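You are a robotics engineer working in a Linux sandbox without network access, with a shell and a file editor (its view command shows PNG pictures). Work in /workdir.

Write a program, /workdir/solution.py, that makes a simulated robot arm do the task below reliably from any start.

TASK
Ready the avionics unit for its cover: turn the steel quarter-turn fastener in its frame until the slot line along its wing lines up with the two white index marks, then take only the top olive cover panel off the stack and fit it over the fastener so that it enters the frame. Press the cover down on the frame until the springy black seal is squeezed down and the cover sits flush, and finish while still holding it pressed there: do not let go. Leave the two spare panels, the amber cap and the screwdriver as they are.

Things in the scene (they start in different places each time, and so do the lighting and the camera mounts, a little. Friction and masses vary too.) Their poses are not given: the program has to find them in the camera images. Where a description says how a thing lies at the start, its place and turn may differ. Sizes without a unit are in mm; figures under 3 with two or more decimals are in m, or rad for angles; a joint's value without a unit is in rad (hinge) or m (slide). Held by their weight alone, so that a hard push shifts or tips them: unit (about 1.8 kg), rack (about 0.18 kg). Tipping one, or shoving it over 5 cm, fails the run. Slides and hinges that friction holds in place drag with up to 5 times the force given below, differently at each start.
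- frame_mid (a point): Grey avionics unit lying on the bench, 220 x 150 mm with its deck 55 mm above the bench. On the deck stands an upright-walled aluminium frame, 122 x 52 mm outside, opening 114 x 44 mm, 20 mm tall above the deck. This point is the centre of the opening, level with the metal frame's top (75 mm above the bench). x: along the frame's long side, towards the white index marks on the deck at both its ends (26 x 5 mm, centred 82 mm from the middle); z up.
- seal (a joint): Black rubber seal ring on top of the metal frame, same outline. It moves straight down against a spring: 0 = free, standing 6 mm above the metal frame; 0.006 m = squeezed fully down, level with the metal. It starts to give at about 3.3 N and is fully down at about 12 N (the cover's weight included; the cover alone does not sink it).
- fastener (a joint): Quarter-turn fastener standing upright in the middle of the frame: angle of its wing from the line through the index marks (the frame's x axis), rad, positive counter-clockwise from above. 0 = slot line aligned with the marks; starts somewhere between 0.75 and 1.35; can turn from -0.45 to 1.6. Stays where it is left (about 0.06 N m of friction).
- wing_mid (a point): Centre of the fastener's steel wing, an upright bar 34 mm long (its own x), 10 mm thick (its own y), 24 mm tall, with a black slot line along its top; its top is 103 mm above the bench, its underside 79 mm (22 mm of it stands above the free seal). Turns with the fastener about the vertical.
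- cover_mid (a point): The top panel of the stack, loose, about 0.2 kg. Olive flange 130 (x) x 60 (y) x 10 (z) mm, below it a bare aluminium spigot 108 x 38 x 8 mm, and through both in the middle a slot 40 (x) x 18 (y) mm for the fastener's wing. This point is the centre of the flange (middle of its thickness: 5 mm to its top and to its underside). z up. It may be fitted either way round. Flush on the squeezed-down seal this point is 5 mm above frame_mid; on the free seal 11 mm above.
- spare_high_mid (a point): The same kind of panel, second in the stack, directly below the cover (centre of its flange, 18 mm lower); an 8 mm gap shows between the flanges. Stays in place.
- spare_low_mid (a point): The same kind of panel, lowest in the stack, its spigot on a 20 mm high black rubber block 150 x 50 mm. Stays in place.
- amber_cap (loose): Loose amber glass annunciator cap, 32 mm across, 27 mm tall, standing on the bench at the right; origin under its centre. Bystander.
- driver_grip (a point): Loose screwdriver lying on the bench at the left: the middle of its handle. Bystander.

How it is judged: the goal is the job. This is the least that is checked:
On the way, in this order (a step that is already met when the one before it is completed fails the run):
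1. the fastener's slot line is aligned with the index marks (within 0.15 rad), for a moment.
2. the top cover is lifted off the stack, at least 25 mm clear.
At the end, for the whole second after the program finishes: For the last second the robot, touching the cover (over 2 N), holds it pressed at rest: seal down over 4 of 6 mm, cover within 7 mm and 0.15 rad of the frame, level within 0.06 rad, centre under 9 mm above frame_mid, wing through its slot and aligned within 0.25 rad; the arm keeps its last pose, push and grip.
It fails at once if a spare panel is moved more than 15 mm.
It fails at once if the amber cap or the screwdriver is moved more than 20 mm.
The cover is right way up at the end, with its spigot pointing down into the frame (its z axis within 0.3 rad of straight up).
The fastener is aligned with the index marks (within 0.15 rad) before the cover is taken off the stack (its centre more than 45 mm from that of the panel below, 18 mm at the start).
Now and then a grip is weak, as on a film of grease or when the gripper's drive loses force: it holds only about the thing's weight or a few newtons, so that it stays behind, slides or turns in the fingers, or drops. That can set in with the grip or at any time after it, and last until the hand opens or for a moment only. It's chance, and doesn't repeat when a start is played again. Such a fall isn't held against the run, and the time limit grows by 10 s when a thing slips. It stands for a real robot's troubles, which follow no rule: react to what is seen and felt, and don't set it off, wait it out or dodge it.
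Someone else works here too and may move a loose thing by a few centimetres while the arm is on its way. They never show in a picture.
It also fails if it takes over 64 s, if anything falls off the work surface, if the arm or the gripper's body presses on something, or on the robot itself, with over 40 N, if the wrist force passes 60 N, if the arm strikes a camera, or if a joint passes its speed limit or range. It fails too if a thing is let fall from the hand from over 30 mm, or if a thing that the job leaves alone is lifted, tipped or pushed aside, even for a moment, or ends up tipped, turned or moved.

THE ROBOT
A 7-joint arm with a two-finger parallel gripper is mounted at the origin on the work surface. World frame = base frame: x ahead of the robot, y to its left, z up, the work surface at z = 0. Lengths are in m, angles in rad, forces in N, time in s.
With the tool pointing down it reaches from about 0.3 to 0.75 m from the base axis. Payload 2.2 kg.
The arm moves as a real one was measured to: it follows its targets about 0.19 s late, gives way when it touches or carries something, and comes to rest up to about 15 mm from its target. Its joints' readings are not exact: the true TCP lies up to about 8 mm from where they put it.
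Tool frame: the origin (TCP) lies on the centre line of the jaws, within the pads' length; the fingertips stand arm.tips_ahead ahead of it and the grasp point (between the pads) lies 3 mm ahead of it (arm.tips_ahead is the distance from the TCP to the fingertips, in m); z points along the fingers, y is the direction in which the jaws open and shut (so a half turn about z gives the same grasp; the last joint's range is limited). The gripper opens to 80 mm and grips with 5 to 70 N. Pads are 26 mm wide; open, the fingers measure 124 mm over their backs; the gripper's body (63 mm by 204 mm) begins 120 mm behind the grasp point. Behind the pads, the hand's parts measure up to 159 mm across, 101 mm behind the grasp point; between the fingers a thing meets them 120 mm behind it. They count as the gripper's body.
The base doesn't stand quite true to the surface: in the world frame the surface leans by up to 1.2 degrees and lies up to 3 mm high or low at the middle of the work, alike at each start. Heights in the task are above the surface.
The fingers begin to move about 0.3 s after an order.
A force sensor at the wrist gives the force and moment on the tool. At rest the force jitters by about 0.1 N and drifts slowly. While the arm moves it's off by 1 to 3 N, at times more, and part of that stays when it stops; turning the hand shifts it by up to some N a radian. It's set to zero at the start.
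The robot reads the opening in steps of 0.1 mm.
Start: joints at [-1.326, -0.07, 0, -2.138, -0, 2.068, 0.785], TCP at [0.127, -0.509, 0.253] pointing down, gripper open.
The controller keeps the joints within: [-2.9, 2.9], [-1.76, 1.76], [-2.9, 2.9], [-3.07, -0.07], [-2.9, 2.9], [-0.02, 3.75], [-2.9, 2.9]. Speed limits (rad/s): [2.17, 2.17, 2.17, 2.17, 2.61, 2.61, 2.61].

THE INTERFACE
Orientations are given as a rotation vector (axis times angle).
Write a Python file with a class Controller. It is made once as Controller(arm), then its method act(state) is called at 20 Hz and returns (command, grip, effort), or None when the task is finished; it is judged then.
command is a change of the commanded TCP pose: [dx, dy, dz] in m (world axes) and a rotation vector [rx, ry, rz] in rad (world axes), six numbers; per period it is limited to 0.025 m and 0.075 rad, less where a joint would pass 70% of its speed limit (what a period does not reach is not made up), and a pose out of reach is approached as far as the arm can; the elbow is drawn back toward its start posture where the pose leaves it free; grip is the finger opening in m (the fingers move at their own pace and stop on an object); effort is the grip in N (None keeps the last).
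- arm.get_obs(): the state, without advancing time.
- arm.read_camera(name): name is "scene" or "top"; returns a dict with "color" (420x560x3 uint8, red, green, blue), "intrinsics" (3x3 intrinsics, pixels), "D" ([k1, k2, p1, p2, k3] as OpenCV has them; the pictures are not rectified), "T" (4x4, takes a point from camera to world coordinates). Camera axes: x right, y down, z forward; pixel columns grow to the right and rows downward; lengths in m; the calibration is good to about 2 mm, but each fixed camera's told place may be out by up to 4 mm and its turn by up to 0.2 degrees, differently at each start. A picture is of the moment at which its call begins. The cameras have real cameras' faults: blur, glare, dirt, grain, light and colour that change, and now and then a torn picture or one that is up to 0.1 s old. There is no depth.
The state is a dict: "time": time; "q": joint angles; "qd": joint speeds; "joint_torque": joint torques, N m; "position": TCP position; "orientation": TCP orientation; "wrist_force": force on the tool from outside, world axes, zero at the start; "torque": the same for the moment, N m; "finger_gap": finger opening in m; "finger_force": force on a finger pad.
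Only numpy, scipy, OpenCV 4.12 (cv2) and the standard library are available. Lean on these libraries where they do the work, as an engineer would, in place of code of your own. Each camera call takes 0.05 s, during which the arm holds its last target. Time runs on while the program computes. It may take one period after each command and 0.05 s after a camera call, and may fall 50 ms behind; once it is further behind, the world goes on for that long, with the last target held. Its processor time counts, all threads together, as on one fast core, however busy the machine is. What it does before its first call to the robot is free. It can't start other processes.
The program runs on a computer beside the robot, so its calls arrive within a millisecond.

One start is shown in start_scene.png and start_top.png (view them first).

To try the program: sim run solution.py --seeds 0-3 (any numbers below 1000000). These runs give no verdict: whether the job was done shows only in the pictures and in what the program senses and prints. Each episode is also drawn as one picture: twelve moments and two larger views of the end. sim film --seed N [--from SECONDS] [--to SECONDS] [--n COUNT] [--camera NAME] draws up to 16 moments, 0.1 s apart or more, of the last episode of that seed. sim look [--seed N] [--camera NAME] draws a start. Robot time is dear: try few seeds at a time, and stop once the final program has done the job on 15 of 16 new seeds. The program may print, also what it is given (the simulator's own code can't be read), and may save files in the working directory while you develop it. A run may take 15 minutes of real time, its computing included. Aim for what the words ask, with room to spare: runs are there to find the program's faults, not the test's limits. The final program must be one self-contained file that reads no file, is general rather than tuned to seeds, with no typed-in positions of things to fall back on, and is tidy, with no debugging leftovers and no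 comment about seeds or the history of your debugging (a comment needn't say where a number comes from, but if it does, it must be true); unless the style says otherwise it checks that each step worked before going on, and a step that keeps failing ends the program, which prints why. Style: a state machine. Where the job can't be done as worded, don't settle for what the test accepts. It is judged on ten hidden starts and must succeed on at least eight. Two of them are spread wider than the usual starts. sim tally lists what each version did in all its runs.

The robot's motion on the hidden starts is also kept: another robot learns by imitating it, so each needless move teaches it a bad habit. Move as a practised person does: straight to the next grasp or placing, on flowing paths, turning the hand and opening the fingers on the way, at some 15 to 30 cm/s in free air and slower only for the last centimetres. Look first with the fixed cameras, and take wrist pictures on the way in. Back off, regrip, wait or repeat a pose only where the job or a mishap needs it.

View /workdir/start_scene.png

View /workdir/start_top.png

```bash
cd /workdir; ls -la; sim --help; sim run --help; sim look --help; sim film --help; nproc; python3 -c "import cv2,scipy,numpy;print(cv2.__version__,scipy.__version__,numpy.__version__)"
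```

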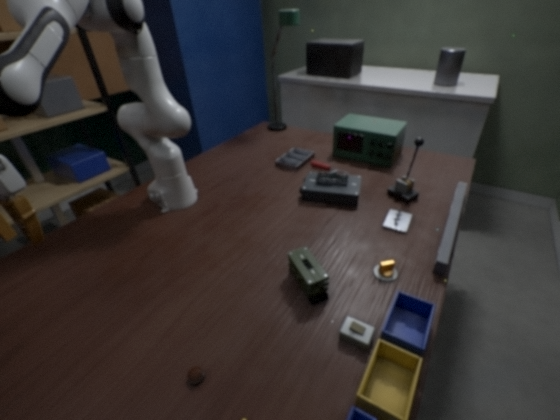

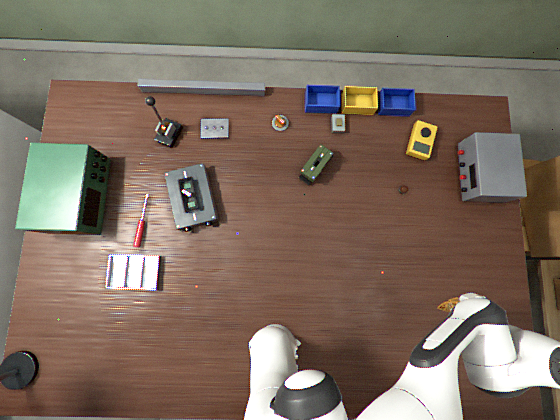

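```text
total 692
drwxr-xr-x  3 agent agent   4096 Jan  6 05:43 .
drwxr-xr-x 23 root  root    4096 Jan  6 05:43 ..
drwxr-xr-x  2 agent agent   4096 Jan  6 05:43 pics
-rw-r--r--  1 agent agent 287717 Jan  1  1970 start_scene.png
-rw-r--r--  1 agent agent 403723 Jan  1  1970 start_top.png
usage: sim [-h] {run,look,film,tally} ...

positional arguments:
  {run,look,film,tally}

options:
  -h, --help            show this help message and exit
usage: sim run [-h] [--seeds SEEDS] [--film] program

positional arguments:
  program

options:
  -h, --help     show this help message and exit
  --seeds SEEDS
  --film
usage: sim look [-h] [--seed SEED] [--camera CAMERA]

options:
  -h, --help       show this help message and exit
  --seed SEED
  --camera CAMERA
usage: sim film [-h] [--seed SEED] [--from START] [--to STOP] [--n N]
                [--camera CAMERA]

options:
  -h, --help       show this help message and exit
  --seed SEED
  --from START
  --to STOP
  --n N
  --camera CAMERA
4
4.12.0 1.16.1 2.3.5
```

```bash
cd /workdir; mkdir -p dev; cat > dev/grab.py <<'E'
import numpy as np, pickle, time, os
class Controller:
    def __init__(s, arm):
        s.arm=arm
        print([a for a in dir(arm) if not a.startswith('_')], arm.tips_ahead)
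    def act(s, st):
        d={'st':st}
        for n in ('top','scene'):
            d[n]=[s.arm.read_camera(n) for i in range(4)]
        print(st); 
        for n in ('top','scene'): print({k:v for k,v in d[n][0].items() if k!='color'})
        k=len([f for f in os.listdir('/workdir/dev') if f.startswith('g') and f.endswith('.pkl')])
        pickle.dump(d,open('/workdir/dev/g%d.pkl'%k,'wb'))
        return None
E
sim run dev/grab.py --seeds 0-0; sim look --seed 1 --camera top; ls pics dev; sim tally
```

```text
seed 0: ran (1.7 s)
  peaks (forces smoothed over 0.04 s; joint_speed as a share of its limit): {'wrist_N': 0.08, 'joint_speed': 0.0}
  printed:
    ['PlanningError', 'get_obs', 'read_camera', 'tips_ahead'] 0.022
    {'time': 0.0, 'q': array([-1.32601014e+00, -6.95338396e-02,  2.24859283e-05, -2.13739913e+00,
           -1.09263969e-07,  2.06787521e+00,  7.85019391e-01]), 'qd': array([-7.03928011e-04,  3.93823549e-04, -5.44239791e-04, -5.12551195e-06,
            7.26326126e-04,  1.19921970e-03, -3.84071636e-04]), 'joint_torque': array([ 4.71952391e-01, -2.79379237e+01,  4.61195488e-01,  2.25670396e+01,
            5.78510206e-01,  2.35663967e+00,  2.31947080e-02]), 'position': array([ 0.12729743, -0.50955859,  0.25307447]), 'orientation': array([ 2.47603148e+00, -1.93360439e+00,  1.06704978e-05]), 'wrist_force': array([0., 0., 0.]), 'torque': array([-0.0014874 , -0.0009621 , -0.00223728]), 'finger_force': 0.0, 'finger_gap': 0.08052000000000001}
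    {'intrinsics': array([[320.88875,   0.     , 280.62   ],
           [  0.     , 320.94125, 202.71   ],
           [  0.     ,   0.     ,   1.     ]]), 'D': array([-3.283e-02,  3.659e-02, -2.300e-04,  3.000e-05, -1.260e-02]), 'T': array([[-0.00574366, -0.98296232,  0.18371742,  0.31194305],
           [-0.99988037,  0.00300672, -0.01517266,  0.0189362 ],
           [ 0.01436176, -0.18378259, -0.98286199,  1.20423586],
           [ 0.        ,  0.        ,  0.        ,  1.        ]])}
    {'intrinsics': array([[303.82333333,   0.        , 294.97      ],
           [  0.        , 303.82333333, 212.74333333],
           [  0.        ,   0.        ,   1.        ]]), 'D': array([0., 0., 0., 0., 0.]), 'T': array([[ 0.85382946,  0.30354652, -0.42288861,  0.93386231],
           [ 0.52024344, -0.52559717,  0.67312285, -0.656859  ],
           [-0.01794496, -0.79473714, -0.60668843,  0.68101177],
           [ 0.        ,  0.        ,  0.        ,  1.        ]])}
1 run
picture: /workdir/pics/look_1.png
dev:
g0.pkl
grab.py

pics:
look_1.png
version 1, dev/grab.py: 1 runs, on seeds 0; peak wrist force 0 N, highest fall 0 mm, largest shift of a thing to be left alone 0 mm
The program as it stands hasn't run.
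```

```bash
cd /workdir; sed -i '/print(/d' dev/grab.py; sed -i "/for n in ('top','scene'): *$/{}" dev/grab.py; cat dev/grab.py; sim run dev/grab.py --seeds 1-9 | tail -5; cat > dev/v.py <<'E'
import pickle,cv2,numpy as np
ims=[];ims2=[]
for k in range(10):
    d=pickle.load(open(f'dev/g{k}.pkl','rb'))
    ims.append(d['top'][0]['color'][60:330,60:460,::-1]); ims2.append(d['scene'][0]['color'][100:370,130:530,::-1])
    print(d['top'][0]['T'][:3,3],d['scene'][0]['T'][:3,3],d['top'][0]['intrinsics'][0], d['st']['position'])
for n,I in(('t',ims),('s',ims2)):
  cv2.imwrite(f'dev/all_{n}.png',np.vstack([np.hstack(I[i*3:i*3+3]) for i in range(3)]))
E
python3 dev/v.py
```

View /workdir/dev/all_t.png

View /workdir/dev/all_s.png

View /workdir/pics/look_1.png

```text
import numpy as np, pickle, time, os
class Controller:
    def __init__(s, arm):
        s.arm=arm
    def act(s, st):
        d={'st':st}
        for n in ('top','scene'):
            d[n]=[s.arm.read_camera(n) for i in range(4)]
        k=len([f for f in os.listdir('/workdir/dev') if f.startswith('g') and f.endswith('.pkl')])
        pickle.dump(d,open('/workdir/dev/g%d.pkl'%k,'wb'))
        return None
seed 8: ran (1.7 s)
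  peaks (forces smoothed over 0.04 s; joint_speed as a share of its limit): {'wrist_N': 0.08, 'joint_speed': 0.0}
seed 9: ran (1.7 s)
  peaks (forces smoothed over 0.04 s; joint_speed as a share of its limit): {'wrist_N': 0.08, 'joint_speed': 0.0}
9 run
[0.31194305 0.0189362  1.20423586] [ 0.93386231 -0.656859    0.68101177] [320.88875   0.      280.62   ] [ 0.12729743 -0.50955859  0.25307447]
[0.29724403 0.02903621 1.22697773] [ 0.93525666 -0.67930913  0.6448048 ] [320.88875   0.      280.62   ] [ 0.12729667 -0.50956254  0.25306569]
[0.30696264 0.04698397 1.22968701] [ 0.95362902 -0.65246813  0.66841658] [320.88875   0.      280.62   ] [ 0.12730813 -0.50956721  0.25307152]
[0.32024476 0.03007789 1.23103476] [ 0.95222029 -0.66834512  0.66976521] [320.88875   0.      280.62   ] [ 0.12730079 -0.50956374  0.25307059]
[0.29795369 0.01627767 1.23138988] [ 0.94997279 -0.6426836   0.66740661] [320.88875   0.      280.62   ] [ 0.12730231 -0.50956701  0.2530739 ]
[0.30602964 0.04142261 1.21804109] [ 0.93904492 -0.67049299  0.66780861] [320.88875   0.      280.62   ] [ 0.12729891 -0.50955241  0.25306605]
[0.3340944  0.01493722 1.21893678] [ 0.9349492  -0.66443074  0.67391407] [320.88875   0.      280.62   ] [ 0.12728784 -0.50957011  0.25307611]
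[0.29430176 0.02046168 1.21062304] [ 0.92809377 -0.67615965  0.64355213] [320.88875   0.      280.62   ] [ 0.12728906 -0.509553    0.2530571 ]
[0.32811315 0.03903128 1.2205975 ] [ 0.96545628 -0.6593144   0.64254973] [320.88875   0.      280.62   ] [ 0.12729142 -0.50957544  0.25307909]
[0.305359   0.02792257 1.23057914] [ 0.94224312 -0.65124589  0.6544798 ] [320.88875   0.      280.62   ] [ 0.12731511 -0.50957359  0.25309042]
```

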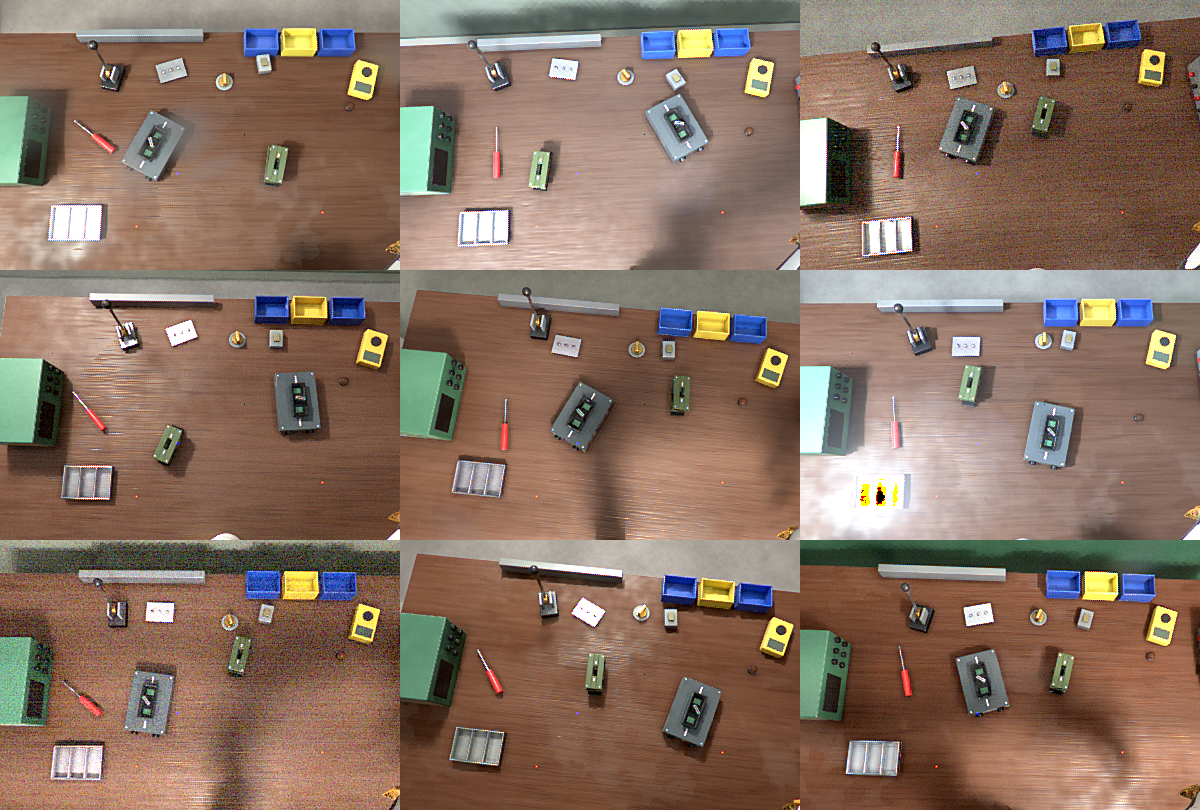

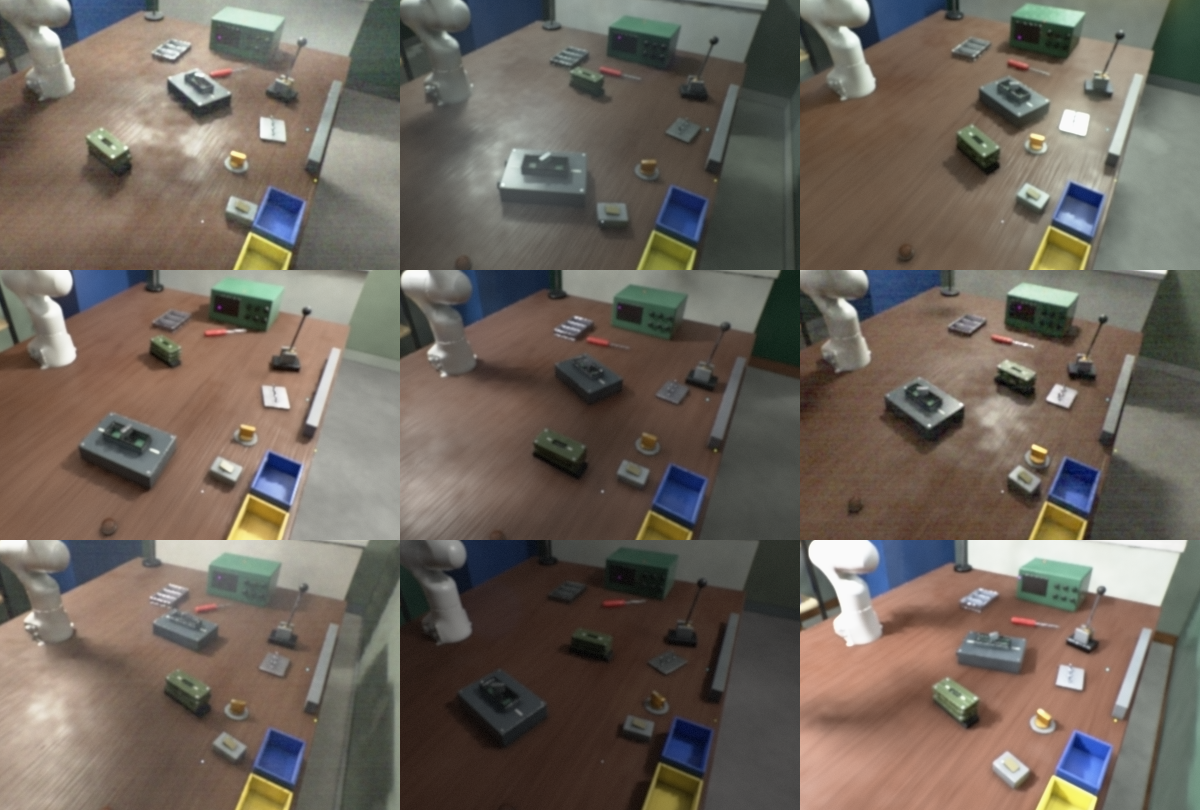

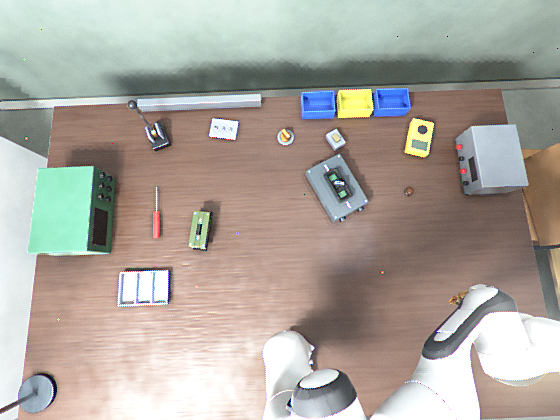

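```bash
cd /workdir; cat > dev/v2.py <<'E'
import pickle,cv2,numpy as np
U=[(212,205),(337,187),(227,190),(358,192),(242,205),(312,224),(210,221),(353,232),(241,202)]
C=[(335,223),(200,229),(302,176),(229,232),(340,185),(230,173),(299,176),(255,193),(322,191)]
rows=[]
T=[]
for k in range(9):
    d=pickle.load(open(f'dev/g{k}.pkl','rb'))
    im=np.mean([x['color'] for x in d['top']],0).astype(np.uint8)[...,::-1]
    f=lambda p,r:cv2.resize(im[p[1]-45:p[1]+45,p[0]-r:p[0]+r],None,fx=4,fy=4,interpolation=cv2.INTER_CUBIC)
    T.append(np.hstack([f(U[k],38),f(C[k],22)]))
cv2.imwrite('dev/z.png',np.vstack([np.hstack(T[i*3:i*3+3]) for i in range(3)]))
E
python3 dev/v2.py
```

View /workdir/dev/z.png

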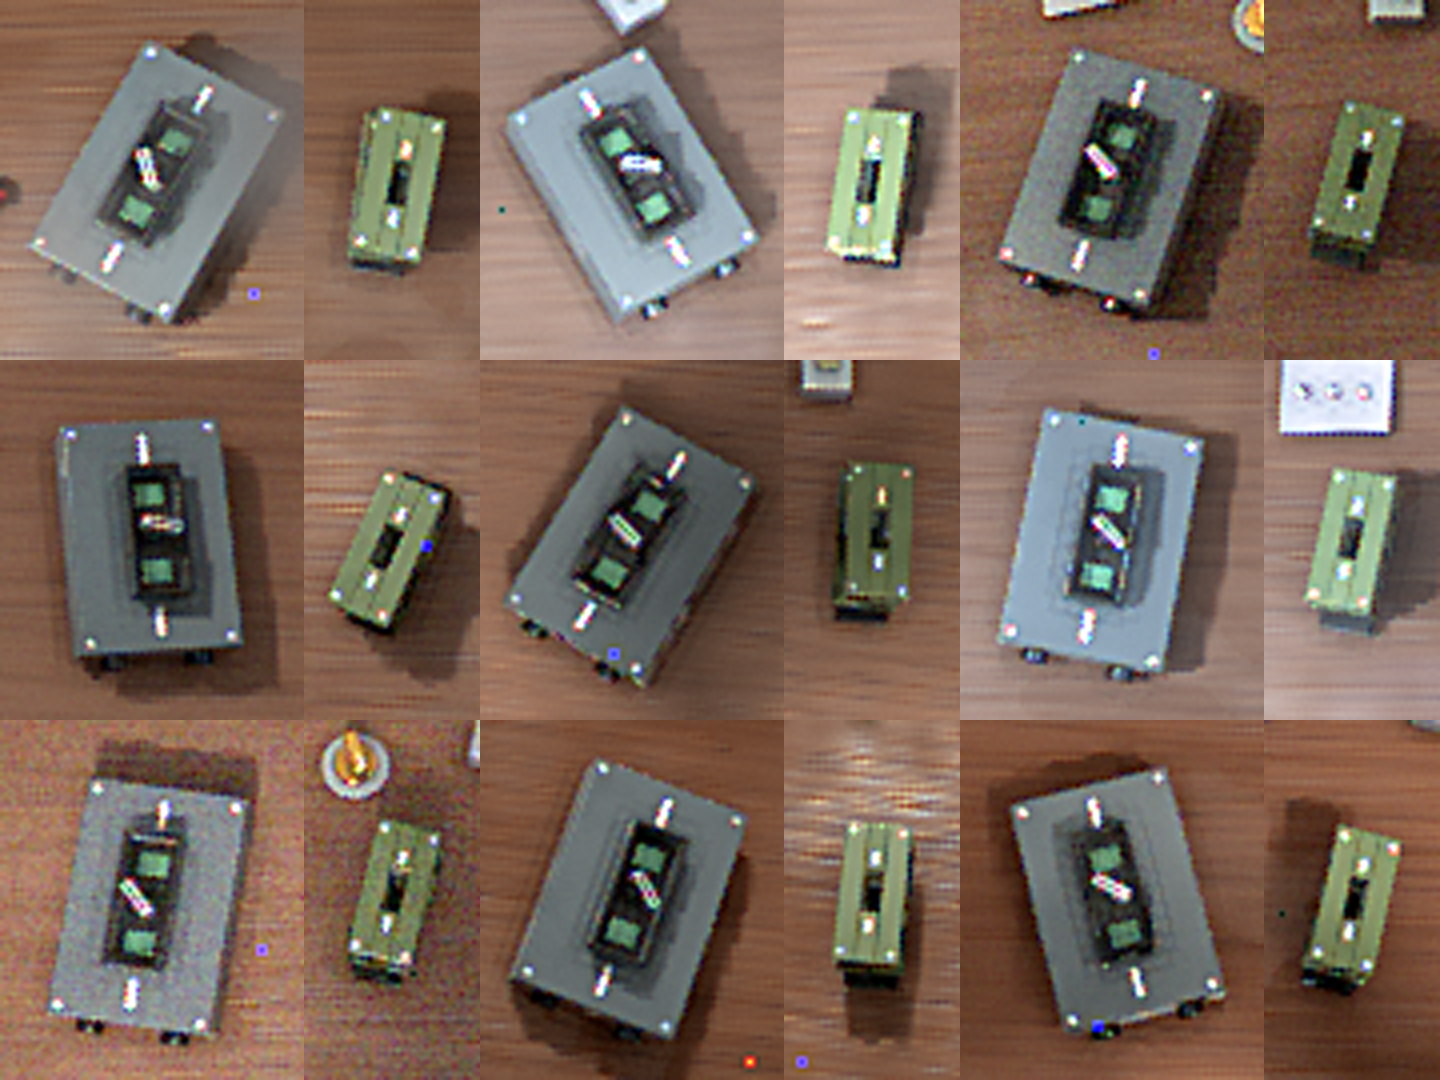

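```bash
cd /workdir; cat > dev/p1.py <<'E'
import pickle,cv2,numpy as np,time
from scipy.optimize import least_squares
def project(cam,P):
    T=cam['T'];K=cam['intrinsics'];k1,k2,p1,p2,k3=cam['D']
    c=(P-T[:3,3])@T[:3,:3]
    x=c[...,0]/c[...,2];y=c[...,1]/c[...,2];r=x*x+y*y
    f=1+r*(k1+r*(k2+r*k3))
    return np.stack([K[0,0]*(x*f+2*p1*x*y+p2*(r+2*x*x))+K[0,2],K[1,1]*(y*f+p1*(r+2*y*y)+2*p2*x*y)+K[1,2]],-1)
def back(cam,uv,z):
    n=cv2.undistortPoints(np.float64([[uv]]),cam['intrinsics'],cam['D'])[0,0]
    d=cam['T'][:3,:3]@[*n,1];o=cam['T'][:3,3]
    return o+d*(z-o[2])/d[2]
def grid(hx,hy,s):
    return np.meshgrid(np.arange(-hx,hx+s/2,s),np.arange(-hy,hy+s/2,s))
def rect(cam,img,p,g):
    c,s=np.cos(p[3]),np.sin(p[3])
    P=np.stack([p[0]+c*g[0]-s*g[1],p[1]+s*g[0]+c*g[1],p[2]+0*g[0]],-1)
    return cv2.remap(img,project(cam,P).astype(np.float32),None,cv2.INTER_CUBIC)
def box(g,x,y,hx,hy): return ((abs(g[0]-x)<=hx)&(abs(g[1]-y)<=hy)).astype(np.float32)
U=[(212,205),(337,187),(227,190),(358,192),(242,205),(312,224),(210,221),(353,232),(241,202)]
C=[(335,223),(200,229),(302,176),(229,232),(340,185),(230,173),(299,176),(255,193),(322,191)]
if __name__=='__main__':
  gu=grid(.12,.085,.001);gc=grid(.075,.04,.001)
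  tu=sum(box(gu,s*.082,0,.013,.0025) for s in(1,-1))+sum(box(gu,s*.1,t*.065,.003,.003) for s in(1,-1) for t in(1,-1))-.3*box(gu,0,0,.061,.026)
  mu=(box(gu,0,0,.107,.072)-box(gu,0,0,.066,.035))>0
  tc=sum(box(gc,s*.032,0,.007,.002) for s in(1,-1))+sum(box(gc,s*.057,t*.022,.002,.002) for s in(1,-1) for t in(1,-1))-.6*box(gc,0,0,.02,.009)
  mc=box(gc,0,0,.063,.028)>0
  out={};poses=[]
  for k in range(9):
    d=pickle.load(open(f'dev/g{k}.pkl','rb'));cam=d['top'][0]
    im=np.mean([x['color'] for x in d['top']],0).astype(np.float32);gr=im.mean(2)
    sc=d['scene'][0];sim=np.mean([x['color'] for x in d['scene']],0).astype(np.float32)
    for nm,uv,z,g,t,m in(('u',U[k],.055,gu,tu,mu),('c',C[k],.074,gc,tc,mc)):
        t=cv2.GaussianBlur(t,(0,0),2.5)[m];t=(t-t.mean())/t.std()
        p0=back(cam,uv,z)
        def res(v,cam=cam,gr=gr,z=z):
            s=rect(cam,gr,[v[0],v[1],z,v[2]],g)[m];return (s-s.mean())/s.std()-t
        b=min(([p0[0]+a,p0[1]+b,th] for a in(-.005,0,.005) for b in(-.005,0,.005) for th in np.arange(-.7,.7,.07)),key=lambda v:(res(v)**2).sum())
        from scipy.optimize import minimize
        r=minimize(lambda v:(res(v)**2).mean(),b,method='Nelder-Mead',options=dict(initial_simplex=np.array(b)+np.vstack([np.zeros(3),np.diag([.003,.003,.04])]),xatol=1e-4))
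        v=r.x;print(k,nm,v.round(4),1-r.fun/2)
        out.setdefault(nm,[]).append(rect(cam,im,[v[0],v[1],z,v[2]],g))
        out.setdefault(nm+'s',[]).append(rect(sc,sim,[v[0],v[1],z,v[2]],g))
  A=[cv2.resize(np.mean(out[n],0),None,fx=4,fy=4,interpolation=cv2.INTER_CUBIC) for n in 'uc']
  im=np.zeros((1010,964,3));im[:684]=A[0];im[684:1008,:604]=A[1]
  cv2.imwrite('dev/m.png',im[...,::-1])
  cv2.imwrite('dev/ms.png',cv2.resize(np.vstack([np.hstack([np.vstack([out['us'][k],np.pad(out['cs'][k],((0,0),(45,45),(0,0)))]) for k in range(i*3,i*3+3)]) for i in range(3)])[...,::-1],None,fx=1.6,fy=1.6))
E
python3 dev/p1.py
```

View /workdir/dev/m.png

View /workdir/dev/ms.png

```text
0 u [ 0.5239  0.2468 -0.4878] 0.6735385954380035
0 c [ 0.4483 -0.1956 -0.2295] 0.8969997689127922
1 u [ 0.5836 -0.2008  0.455 ] 0.5358233451843262
1 c [ 0.4388  0.3136 -0.1415] 0.8801202550530434
2 u [ 0.609   0.2006 -0.4092] 0.6772087216377258
2 c [ 0.6297 -0.0928 -0.378 ] 0.9181583449244499
3 u [ 0.5625 -0.2573  0.0846] 0.7248835265636444
3 c [ 0.389   0.2193 -0.3816] 0.9151853695511818
4 u [ 0.5085  0.1652 -0.424 ] 0.7469251751899719
4 c [ 0.6262 -0.1987  0.0136] 0.8165705651044846
5 u [ 0.4426 -0.0996 -0.2178] 0.6252712309360504
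5 c [ 0.6309  0.1928 -0.1854] 0.931298092007637
6 u [ 0.4592  0.2618 -0.126 ] 0.6979779303073883
6 c [ 0.6387 -0.0664 -0.2306] 0.827409565448761
7 u [ 0.4521 -0.2469 -0.2702] 0.7503337115049362
7 c [0.5544 0.1257 0.0215] 0.8934926465153694
8 u [0.5295 0.1396 0.2858] 0.7479379773139954
8 c [ 0.5742 -0.1562 -0.2152] 0.8769033849239349
[ WARN:0@6.917] global loadsave.cpp:1063 imwrite_ Unsupported depth image for selected encoder is fallbacked to CV_8U.
```

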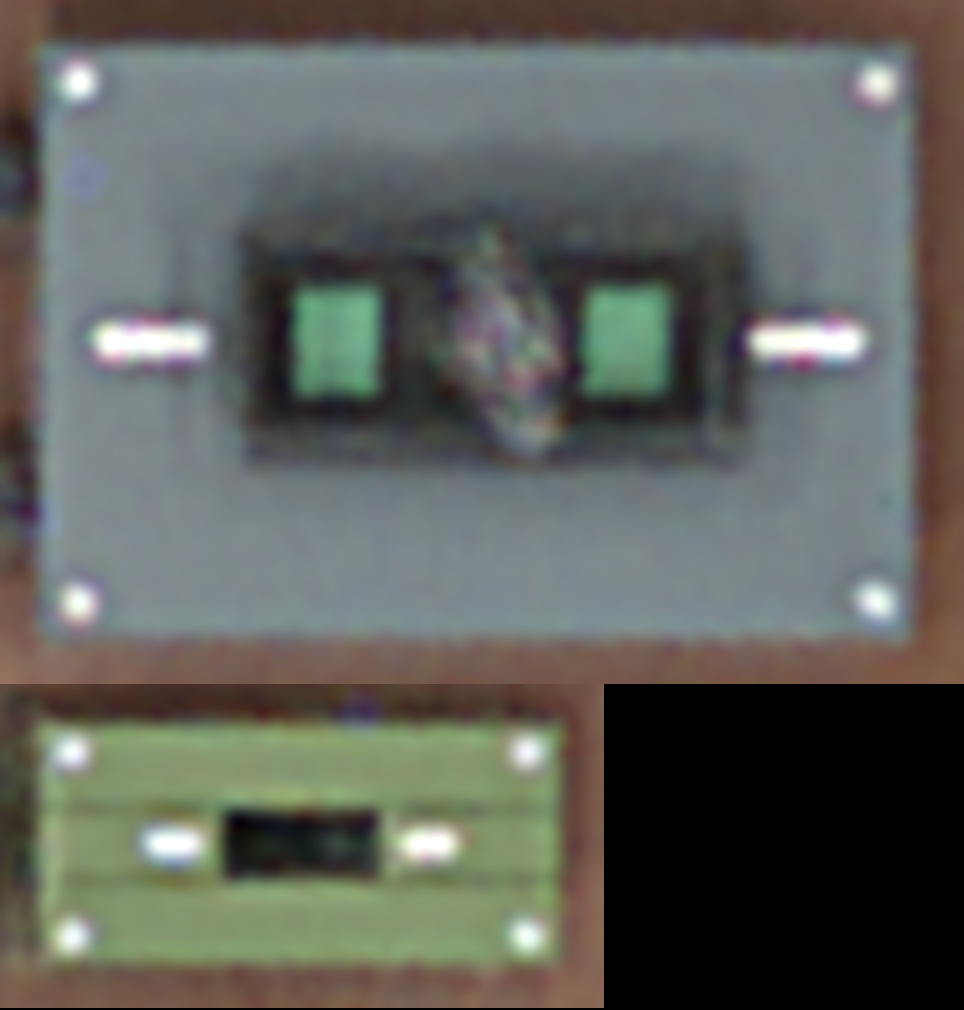

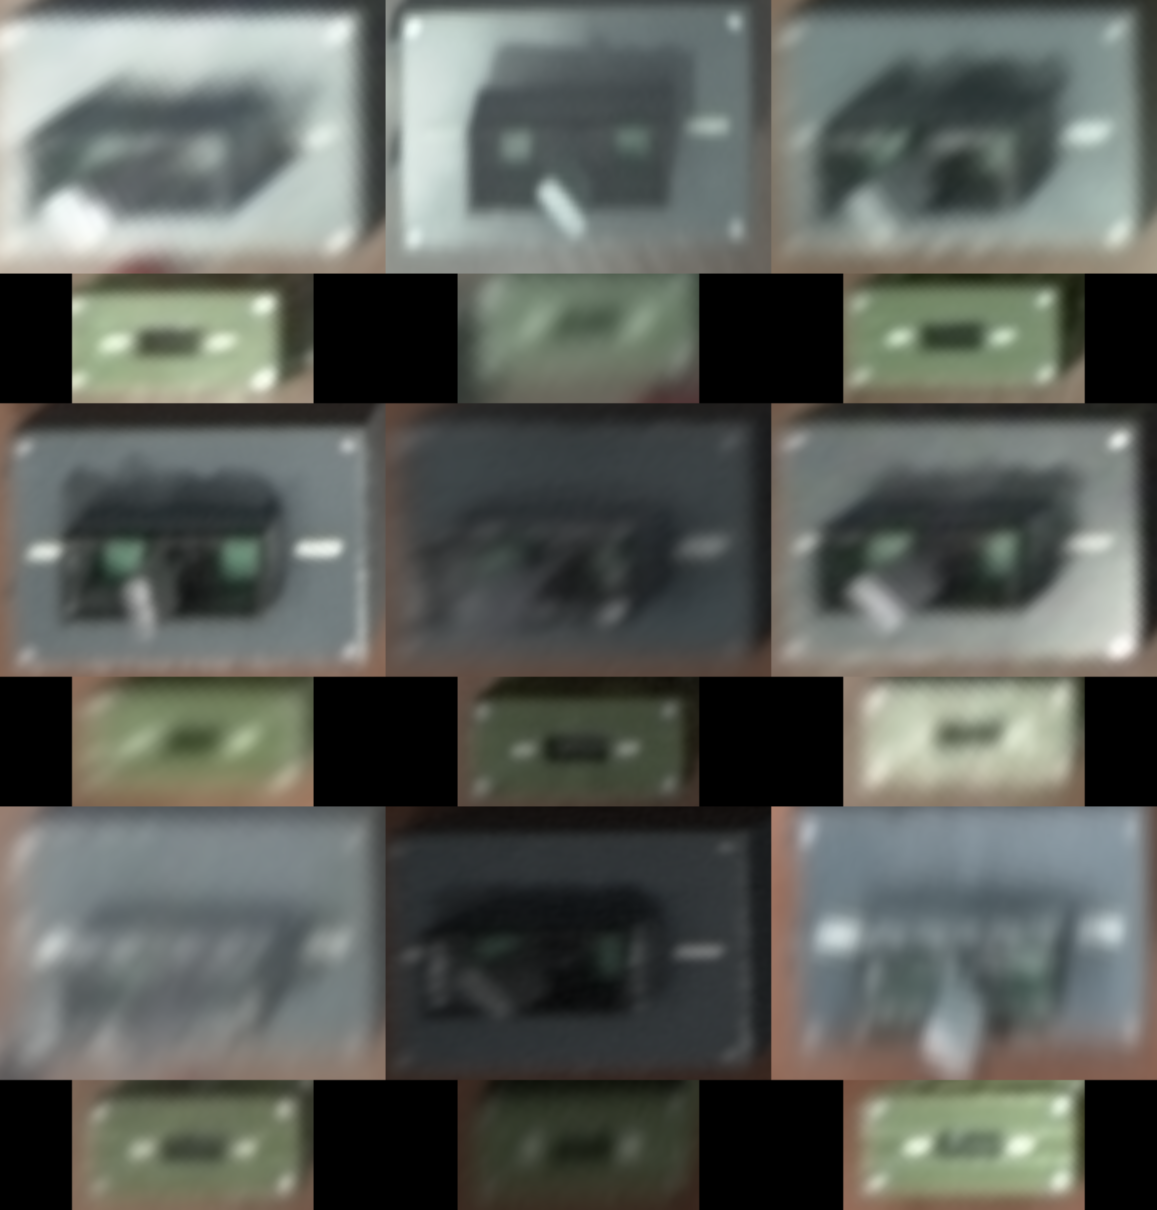

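```bash
cd /workdir; cat > dev/vision.py <<'E'
import cv2
import numpy as np
from scipy.optimize import least_squares
cv2.setNumThreads(1)
DECK_TOP, WING_TOP, STACK_TOP = .055, .103, .074
def bench_height(x,y): return 0*x

def rot2(a):
    c, s = np.cos(a), np.sin(a)
    return np.array([[c, -s], [s, c]])

class Picture:
    """One camera picture that can be sampled at points of the world."""
    def __init__(self, shot):
        self.color = shot["color"].astype(np.float32)
        self.grey = cv2.cvtColor(self.color, cv2.COLOR_RGB2GRAY)
        self.K, self.D, self.T = shot["intrinsics"], shot["D"], shot["T"]
        self.eye = self.T[:3, 3]
    def pixels(self, points):
        c = (points - self.eye) @ self.T[:3, :3]
        x, y = c[..., 0] / c[..., 2], c[..., 1] / c[..., 2]
        k1, k2, p1, p2, k3 = self.D
        r = x * x + y * y
        f = 1 + r * (k1 + r * (k2 + r * k3))
        u = x * f + 2 * p1 * x * y + p2 * (r + 2 * x * x)
        v = y * f + 2 * p2 * x * y + p1 * (r + 2 * y * y)
        return np.stack([self.K[0, 0] * u + self.K[0, 2], self.K[1, 1] * v + self.K[1, 2]], -1).astype(np.float32)
    def sample(self, image, points):
        return cv2.remap(image, self.pixels(points), None, cv2.INTER_LINEAR, borderMode=cv2.BORDER_REPLICATE)

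def grid(hx, hy, step):
    nx, ny = round(hx / step), round(hy / step)
    return np.stack(np.meshgrid(np.arange(-nx, nx + 1), np.arange(-ny, ny + 1)), -1) * step

def place(points, pose, height):
    xy = points @ rot2(pose[2]).T + pose[:2]
    return np.dstack([xy, height + bench_height(xy[..., 0], xy[..., 1])])

def paint(points, patches, ground, blur):
    """Draw mirrored soft-edged rectangles (x, y, half length, half width, colour) on a ground colour."""
    image = np.zeros(points.shape[:2] + (3,)) + ground
    for x, y, hx, hy, colour in patches:
        d = np.abs(points) - (x, y)
        cover = np.prod(erf((d + (hx, hy)) / blur) - erf((d - (hx, hy)) / blur), -1)[..., None] / 4
        ...
E
cat > dev/vision.py <<'E'
import cv2
import numpy as np
from scipy.special import ndtr
cv2.setNumThreads(1)
DECK_TOP, WING_TOP, STACK_TOP = .055, .103, .074
def bench_height(x,y): return 0*x

def rot2(a):
    c, s = np.cos(a), np.sin(a)
    return np.array([[c, -s], [s, c]])

def grid(hx, hy, step):
    nx, ny = round(hx / step), round(hy / step)
    return np.stack(np.meshgrid(np.arange(-nx, nx + 1), np.arange(-ny, ny + 1)), -1) * step

def place(points, pose, height):
    xy = points @ rot2(pose[2]).T + pose[:2]
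    return np.dstack([xy, height + bench_height(xy[..., 0], xy[..., 1])])

class Picture:
    def __init__(self, shot):
        self.color = shot["color"].astype(np.float32)
        self.grey = cv2.cvtColor(self.color, cv2.COLOR_RGB2GRAY)
        self.K, self.D, self.T = shot["intrinsics"], shot["D"], shot["T"]
        self.eye = self.T[:3, 3]
    def pixels(self, points):
        c = (points - self.eye) @ self.T[:3, :3]
        x, y = c[..., 0] / c[..., 2], c[..., 1] / c[..., 2]
        k1, k2, p1, p2, k3 = self.D
        r = x * x + y * y
        f = 1 + r * (k1 + r * (k2 + r * k3))
        u = x * f + 2 * p1 * x * y + p2 * (r + 2 * x * x)
        v = y * f + 2 * p2 * x * y + p1 * (r + 2 * y * y)
        return np.stack([self.K[0, 0] * u + self.K[0, 2], self.K[1, 1] * v + self.K[1, 2]], -1).astype(np.float32)
    def sample(self, image, points):
        return cv2.remap(image, self.pixels(points), None, cv2.INTER_LINEAR, borderMode=cv2.BORDER_REPLICATE)

WOOD, GREY, OLIVE, GREEN, BLACK, WHITE = (130,90,72),(120,130,135),(130,155,95),(100,160,120),(30,32,30),(255,255,255)
def paint(points, patches, blur):
    image = np.zeros(points.shape[:2] + (3,)) + WOOD
    for x, y, hx, hy, colour in patches:
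        d = np.abs(points) * 1000 - (x, y)
        share = np.prod(ndtr((d + (hx, hy)) / blur) - ndtr((d - (hx, hy)) / blur), -1)
        image += share[..., None] * (colour - image)
    return image.astype(np.float32)

def features(rgb):
    r, g, b = cv2.split(cv2.log(rgb + 15))
    return [g - cv2.GaussianBlur(g, (0, 0), 4), 2 * (g - r), 2 * (g - b)]

UNIT=[(0,0,110,75,GREY),(0,0,61,26,BLACK),(36,0,11,14,GREEN),(82,0,13,2.5,WHITE),(100,65,3.5,3.5,WHITE)]
COVER=[(0,0,65,30,OLIVE),(0,0,20,9,BLACK),(32,0,7,2.5,WHITE),(57,23,2.5,2.5,WHITE)]
class Face:
    STEP=.005; FINE=.002
    def __init__(self, patches, half, hole=None):
        self.patches=patches
        self.yaws=np.arange(-np.pi/2,np.pi/2,np.pi/24)
        r=np.hypot(*half)*.9
        g=grid(r,r,self.STEP)
        self.coarse=[cv2.merge(features(paint(g@rot2(a),patches,3))) for a in self.yaws]
        self.points=grid(half[0]-.002,half[1]-.002,self.FINE)
        self.fine=cv2.cvtColor(paint(self.points,[(0,0,999,999,patches[0][4])]+patches[1:],2),cv2.COLOR_RGB2GRAY)
        self.mask=np.ones(self.fine.shape,bool)
        if hole: self.mask=(np.abs(self.points)>hole).any(-1)
    def search(self,pic,height,centre,half,yaw=None):
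        n=len(self.coarse[0])//2
        pts=place(grid(half[0]+n*self.STEP,half[1]+n*self.STEP,self.STEP),(*centre,0),height)
        im=cv2.merge(features(pic.sample(pic.color,pts)))
        best=(-1,None)
        for a,t in zip(self.yaws,self.coarse):
            _,s,_,(u,v)=cv2.minMaxLoc(cv2.matchTemplate(im,t,cv2.TM_CCOEFF_NORMED))
            if s>best[0]: best=(s,np.array([*pts[v+n,u+n,:2],a]))
        return best
    def refine(self,pic,height,pose,visible=None):
        mask=self.mask if visible is None else self.mask&visible
        w=mask.astype(np.float32)
        norm=cv2.GaussianBlur(w,(0,0),5)+1e-6
        def detail(im):
            d=(im-cv2.GaussianBlur(im*w,(0,0),5)/norm)[mask]
            return d/(np.linalg.norm(d)+1e-9)
        want=detail(self.fine)
        def seen(p): return detail(pic.sample(pic.grey,place(self.points,p,height)))
        tries=[pose+(*(rot2(pose[2])@(a,b)),c) for a in(-.004,0,.004) for b in(-.005,0,.005) for c in(-.05,0,.05)]
        p=max(tries,key=lambda p:seen(p)@want)
        from scipy.optimize import minimize
        sc=np.array([.002,.002,.025])
        r=minimize(lambda v:-seen(p+v*sc)@want,np.zeros(3),method='Nelder-Mead',options=dict(initial_simplex=np.vstack([np.zeros(3),np.eye(3)]),xatol=.06,fatol=1))
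        return -r.fun,p+r.x*sc
WING=grid(.017,.011,.0015)
def wing_angle(pic,unit):
    t=np.where(abs(WING[...,1])<.005,1,0.).ravel();t-=t.mean()
    A=np.arange(-.6,1.7,.04)
    s=[pic.sample(pic.grey,place(WING,unit+(0,0,a),WING_TOP)).ravel()@t/abs(t).sum()*2 for a in A]
    return A[np.argmax(s)],max(s),s
E
cat > dev/p2.py <<'E'
import sys;sys.path.insert(0,'dev')
from vision import *
import pickle,time
unit=Face(UNIT,(.11,.075),(.067,.036));cov=Face(COVER,(.065,.03))
Z=[]
for k in range(10):
    d=pickle.load(open(f'dev/g{k}.pkl','rb'))
    for nm,f,h in(('u',unit,.055),('c',cov,.074)):
        t=time.time();s,p=f.search(Picture(d['top'][0]),h,(.53,0),(.24,.45));t1=time.time()
        R=[f.refine(Picture(x),h,p) for x in d['top']];t2=time.time()
        P=np.array([r[1] for r in R]);p=P.mean(0)
        print(k,nm,round(s,2),np.round([r[0] for r in R],2),p.round(4),(P.std(0)*1000).round(1),'t %.3f %.3f'%(t1-t,(t2-t1)/4),end=' ')
        if nm=='u': print([np.round(wing_angle(Picture(x),p)[:2],2).tolist() for x in d['top']])
        else:
            R=[f.refine(Picture(x),h,p) for x in d['scene']]
            Q=np.array([r[1] for r in R]);q=np.median(Q,0)
            e1=d['top'][0]['T'][:3,3];e2=d['scene'][0]['T'][:3,3]
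            a=(e1[:2]-p[:2])/(e1[2]-h);b=(e2[:2]-q[:2])/(e2[2]-h)
            dz=(q-p)[:2]@(a-b)/((a-b)@(a-b))
            print(np.round([r[0] for r in R],2),((q-p)*1000).round(1),(Q.std(0)*1000).round(1),'dz',round(dz*1000,1));Z.append([1,p[0]-.55,p[1],dz])
Z=np.array(Z);c=np.linalg.lstsq(Z[:,:3],Z[:,3])[0];print(c,Z[:,:3]@c-Z[:,3])
E
OMP_NUM_THREADS=1 python3 dev/p2.py
```

```text
0 u 0.69 [0.83 0.83 0.83 0.83] [ 0.5227  0.2475 -0.4886] [0.  0.  0.4] t 0.194 0.089 [[0.8, 122.79], [0.8, 122.7], [0.8, 123.33], [0.8, 122.68]]
0 c 0.75 [0.9 0.9 0.9 0.9] [ 0.4478 -0.196  -0.2283] [0.  0.  0.1] t 0.097 0.014 [0.87 0.86 0.87 0.86] [-13.9   7.2  -5.6] [0.1 0.1 1.7] dz 11.1
1 u 0.67 [0.73 0.75 0.67 0.72] [ 0.5826 -0.201   0.455 ] [0.  0.  0.1] t 0.148 0.049 [[0.92, 112.64], [0.92, 112.19], [0.92, 111.55], [0.92, 112.09]]
1 c 0.69 [0.85 0.86 0.84 0.85] [ 0.4381  0.3135 -0.1401] [0.1 0.  0.7] t 0.140 0.027 [0.62 0.6  0.61 0.61] [  4.8  -9.3 -36.2] [0.1 0.2 4.2] dz -5.9
2 u 0.53 [0.78 0.77 0.79 0.79] [ 0.6085  0.2008 -0.4097] [0.1 0.1 0.4] t 0.163 0.057 [[0.96, 127.4], [0.96, 123.11], [0.96, 128.69], [0.96, 124.23]]
2 c 0.58 [0.92 0.91 0.91 0.9 ] [ 0.6293 -0.0932 -0.3782] [0.  0.  1.1] t 0.105 0.014 [0.88 0.88 0.88 0.88] [ -7.    3.1 -10.4] [0.  0.  0.5] dz 5.0
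3 u 0.7 [0.82 0.82 0.81 0.82] [ 0.5625 -0.2574  0.0837] [0.1 0.  0.6] t 0.174 0.058 [[1.32, 80.46], [1.32, 85.11], [1.32, 89.13], [1.32, 78.91]]
3 c 0.58 [0.91 0.91 0.91 0.9 ] [ 0.3882  0.2192 -0.3801] [0.1 0.  0.8] t 0.149 0.022 [0.67 0.67 0.67 0.67] [  0.1   1.1 -18.6] [0.1 0.1 1.9] dz 0.5
4 u 0.73 [0.88 0.88 0.88 0.88] [ 0.5077  0.1653 -0.4244] [0.1 0.  0.3] t 0.176 0.057 [[1.24, 100.93], [1.28, 99.18], [1.24, 101.15], [1.28, 97.87]]
4 c 0.74 [0.84 0.83 0.83 0.83] [ 0.6259 -0.1994  0.0164] [0.1 0.  0.6] t 0.127 0.020 [0.86 0.85 0.86 0.86] [-1.7  5.6 -9.3] [0.  0.  0.6] dz 4.3
5 u 0.75 [0.75 0.77 0.76 0.75] [ 0.4416 -0.0993 -0.2179] [0.  0.  0.3] t 0.163 0.053 [[0.96, 112.8], [0.96, 110.46], [0.96, 111.95], [0.96, 112.17]]
5 c 0.78 [0.91 0.91 0.9  0.9 ] [ 0.6304  0.1926 -0.1859] [0.  0.  0.9] t 0.133 0.024 [0.68 0.69 0.69 0.69] [  2.   -4.  -12.1] [0.1 0.1 1.6] dz -2.9
6 u 0.57 [0.77 0.76 0.77 0.75] [ 0.4577  0.2619 -0.1255] [0.1 0.  0.6] t 0.171 0.057 [[0.8, 116.04], [0.8, 116.17], [0.8, 120.97], [0.8, 118.33]]
6 c 0.51 [0.8  0.81 0.81 0.8 ] [ 0.6383 -0.0668 -0.2291] [0.2 0.  1. ] t 0.149 0.026 [0.82 0.81 0.81 0.81] [  1.    3.3 -17. ] [0.  0.1 1.6] dz 1.6
7 u 0.75 [0.86 0.86 0.86 0.86] [ 0.4519 -0.247  -0.271 ] [0.  0.  0.3] t 0.179 0.067 [[0.84, 94.0], [0.84, 96.3], [0.84, 94.32], [0.84, 94.37]]
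7 c 0.69 [0.88 0.88 0.88 0.88] [0.5542 0.1252 0.0191] [0.1 0.  0.8] t 0.128 0.019 [0.72 0.71 0.72 0.73] [  1.6   3.6 -31.5] [0.1 0.1 5.4] dz 1.3
8 u 0.76 [0.89 0.89 0.89 0.89] [0.5286 0.1391 0.2866] [0.  0.  0.1] t 0.143 0.055 [[0.84, 117.29], [0.8, 107.68], [0.8, 117.31], [0.84, 117.45]]
8 c 0.76 [0.91 0.91 0.91 0.91] [ 0.5735 -0.1567 -0.2152] [0.  0.  0.8] t 0.141 0.023 [0.77 0.77 0.77 0.77] [  3.2   0.2 -15.7] [0.  0.  1.3] dz -1.4
9 u 0.44 [0.42 0.39 0.39 0.39] [ 0.6171 -0.2235  0.2817] [0.  0.1 0.5] t 0.175 0.045 [[1.24, 91.48], [1.24, 90.62], [1.24, 99.27], [1.24, 89.28]]
9 c 0.43 [0.79 0.78 0.78 0.78] [0.4849 0.2426 0.6949] [0.2 0.2 1.9] t 0.125 0.021 [0.67 0.67 0.67 0.67] [-10.3   4.1  -3.2] [0.  0.1 6.6] dz 5.6
[ 0.00242412 -0.01964207 -0.01790344] [-0.00311284  0.00488168 -0.0024633   0.00115796  0.00023531  0.00030926
  0.00028387 -0.00120256  0.00612388 -0.00621326]
```

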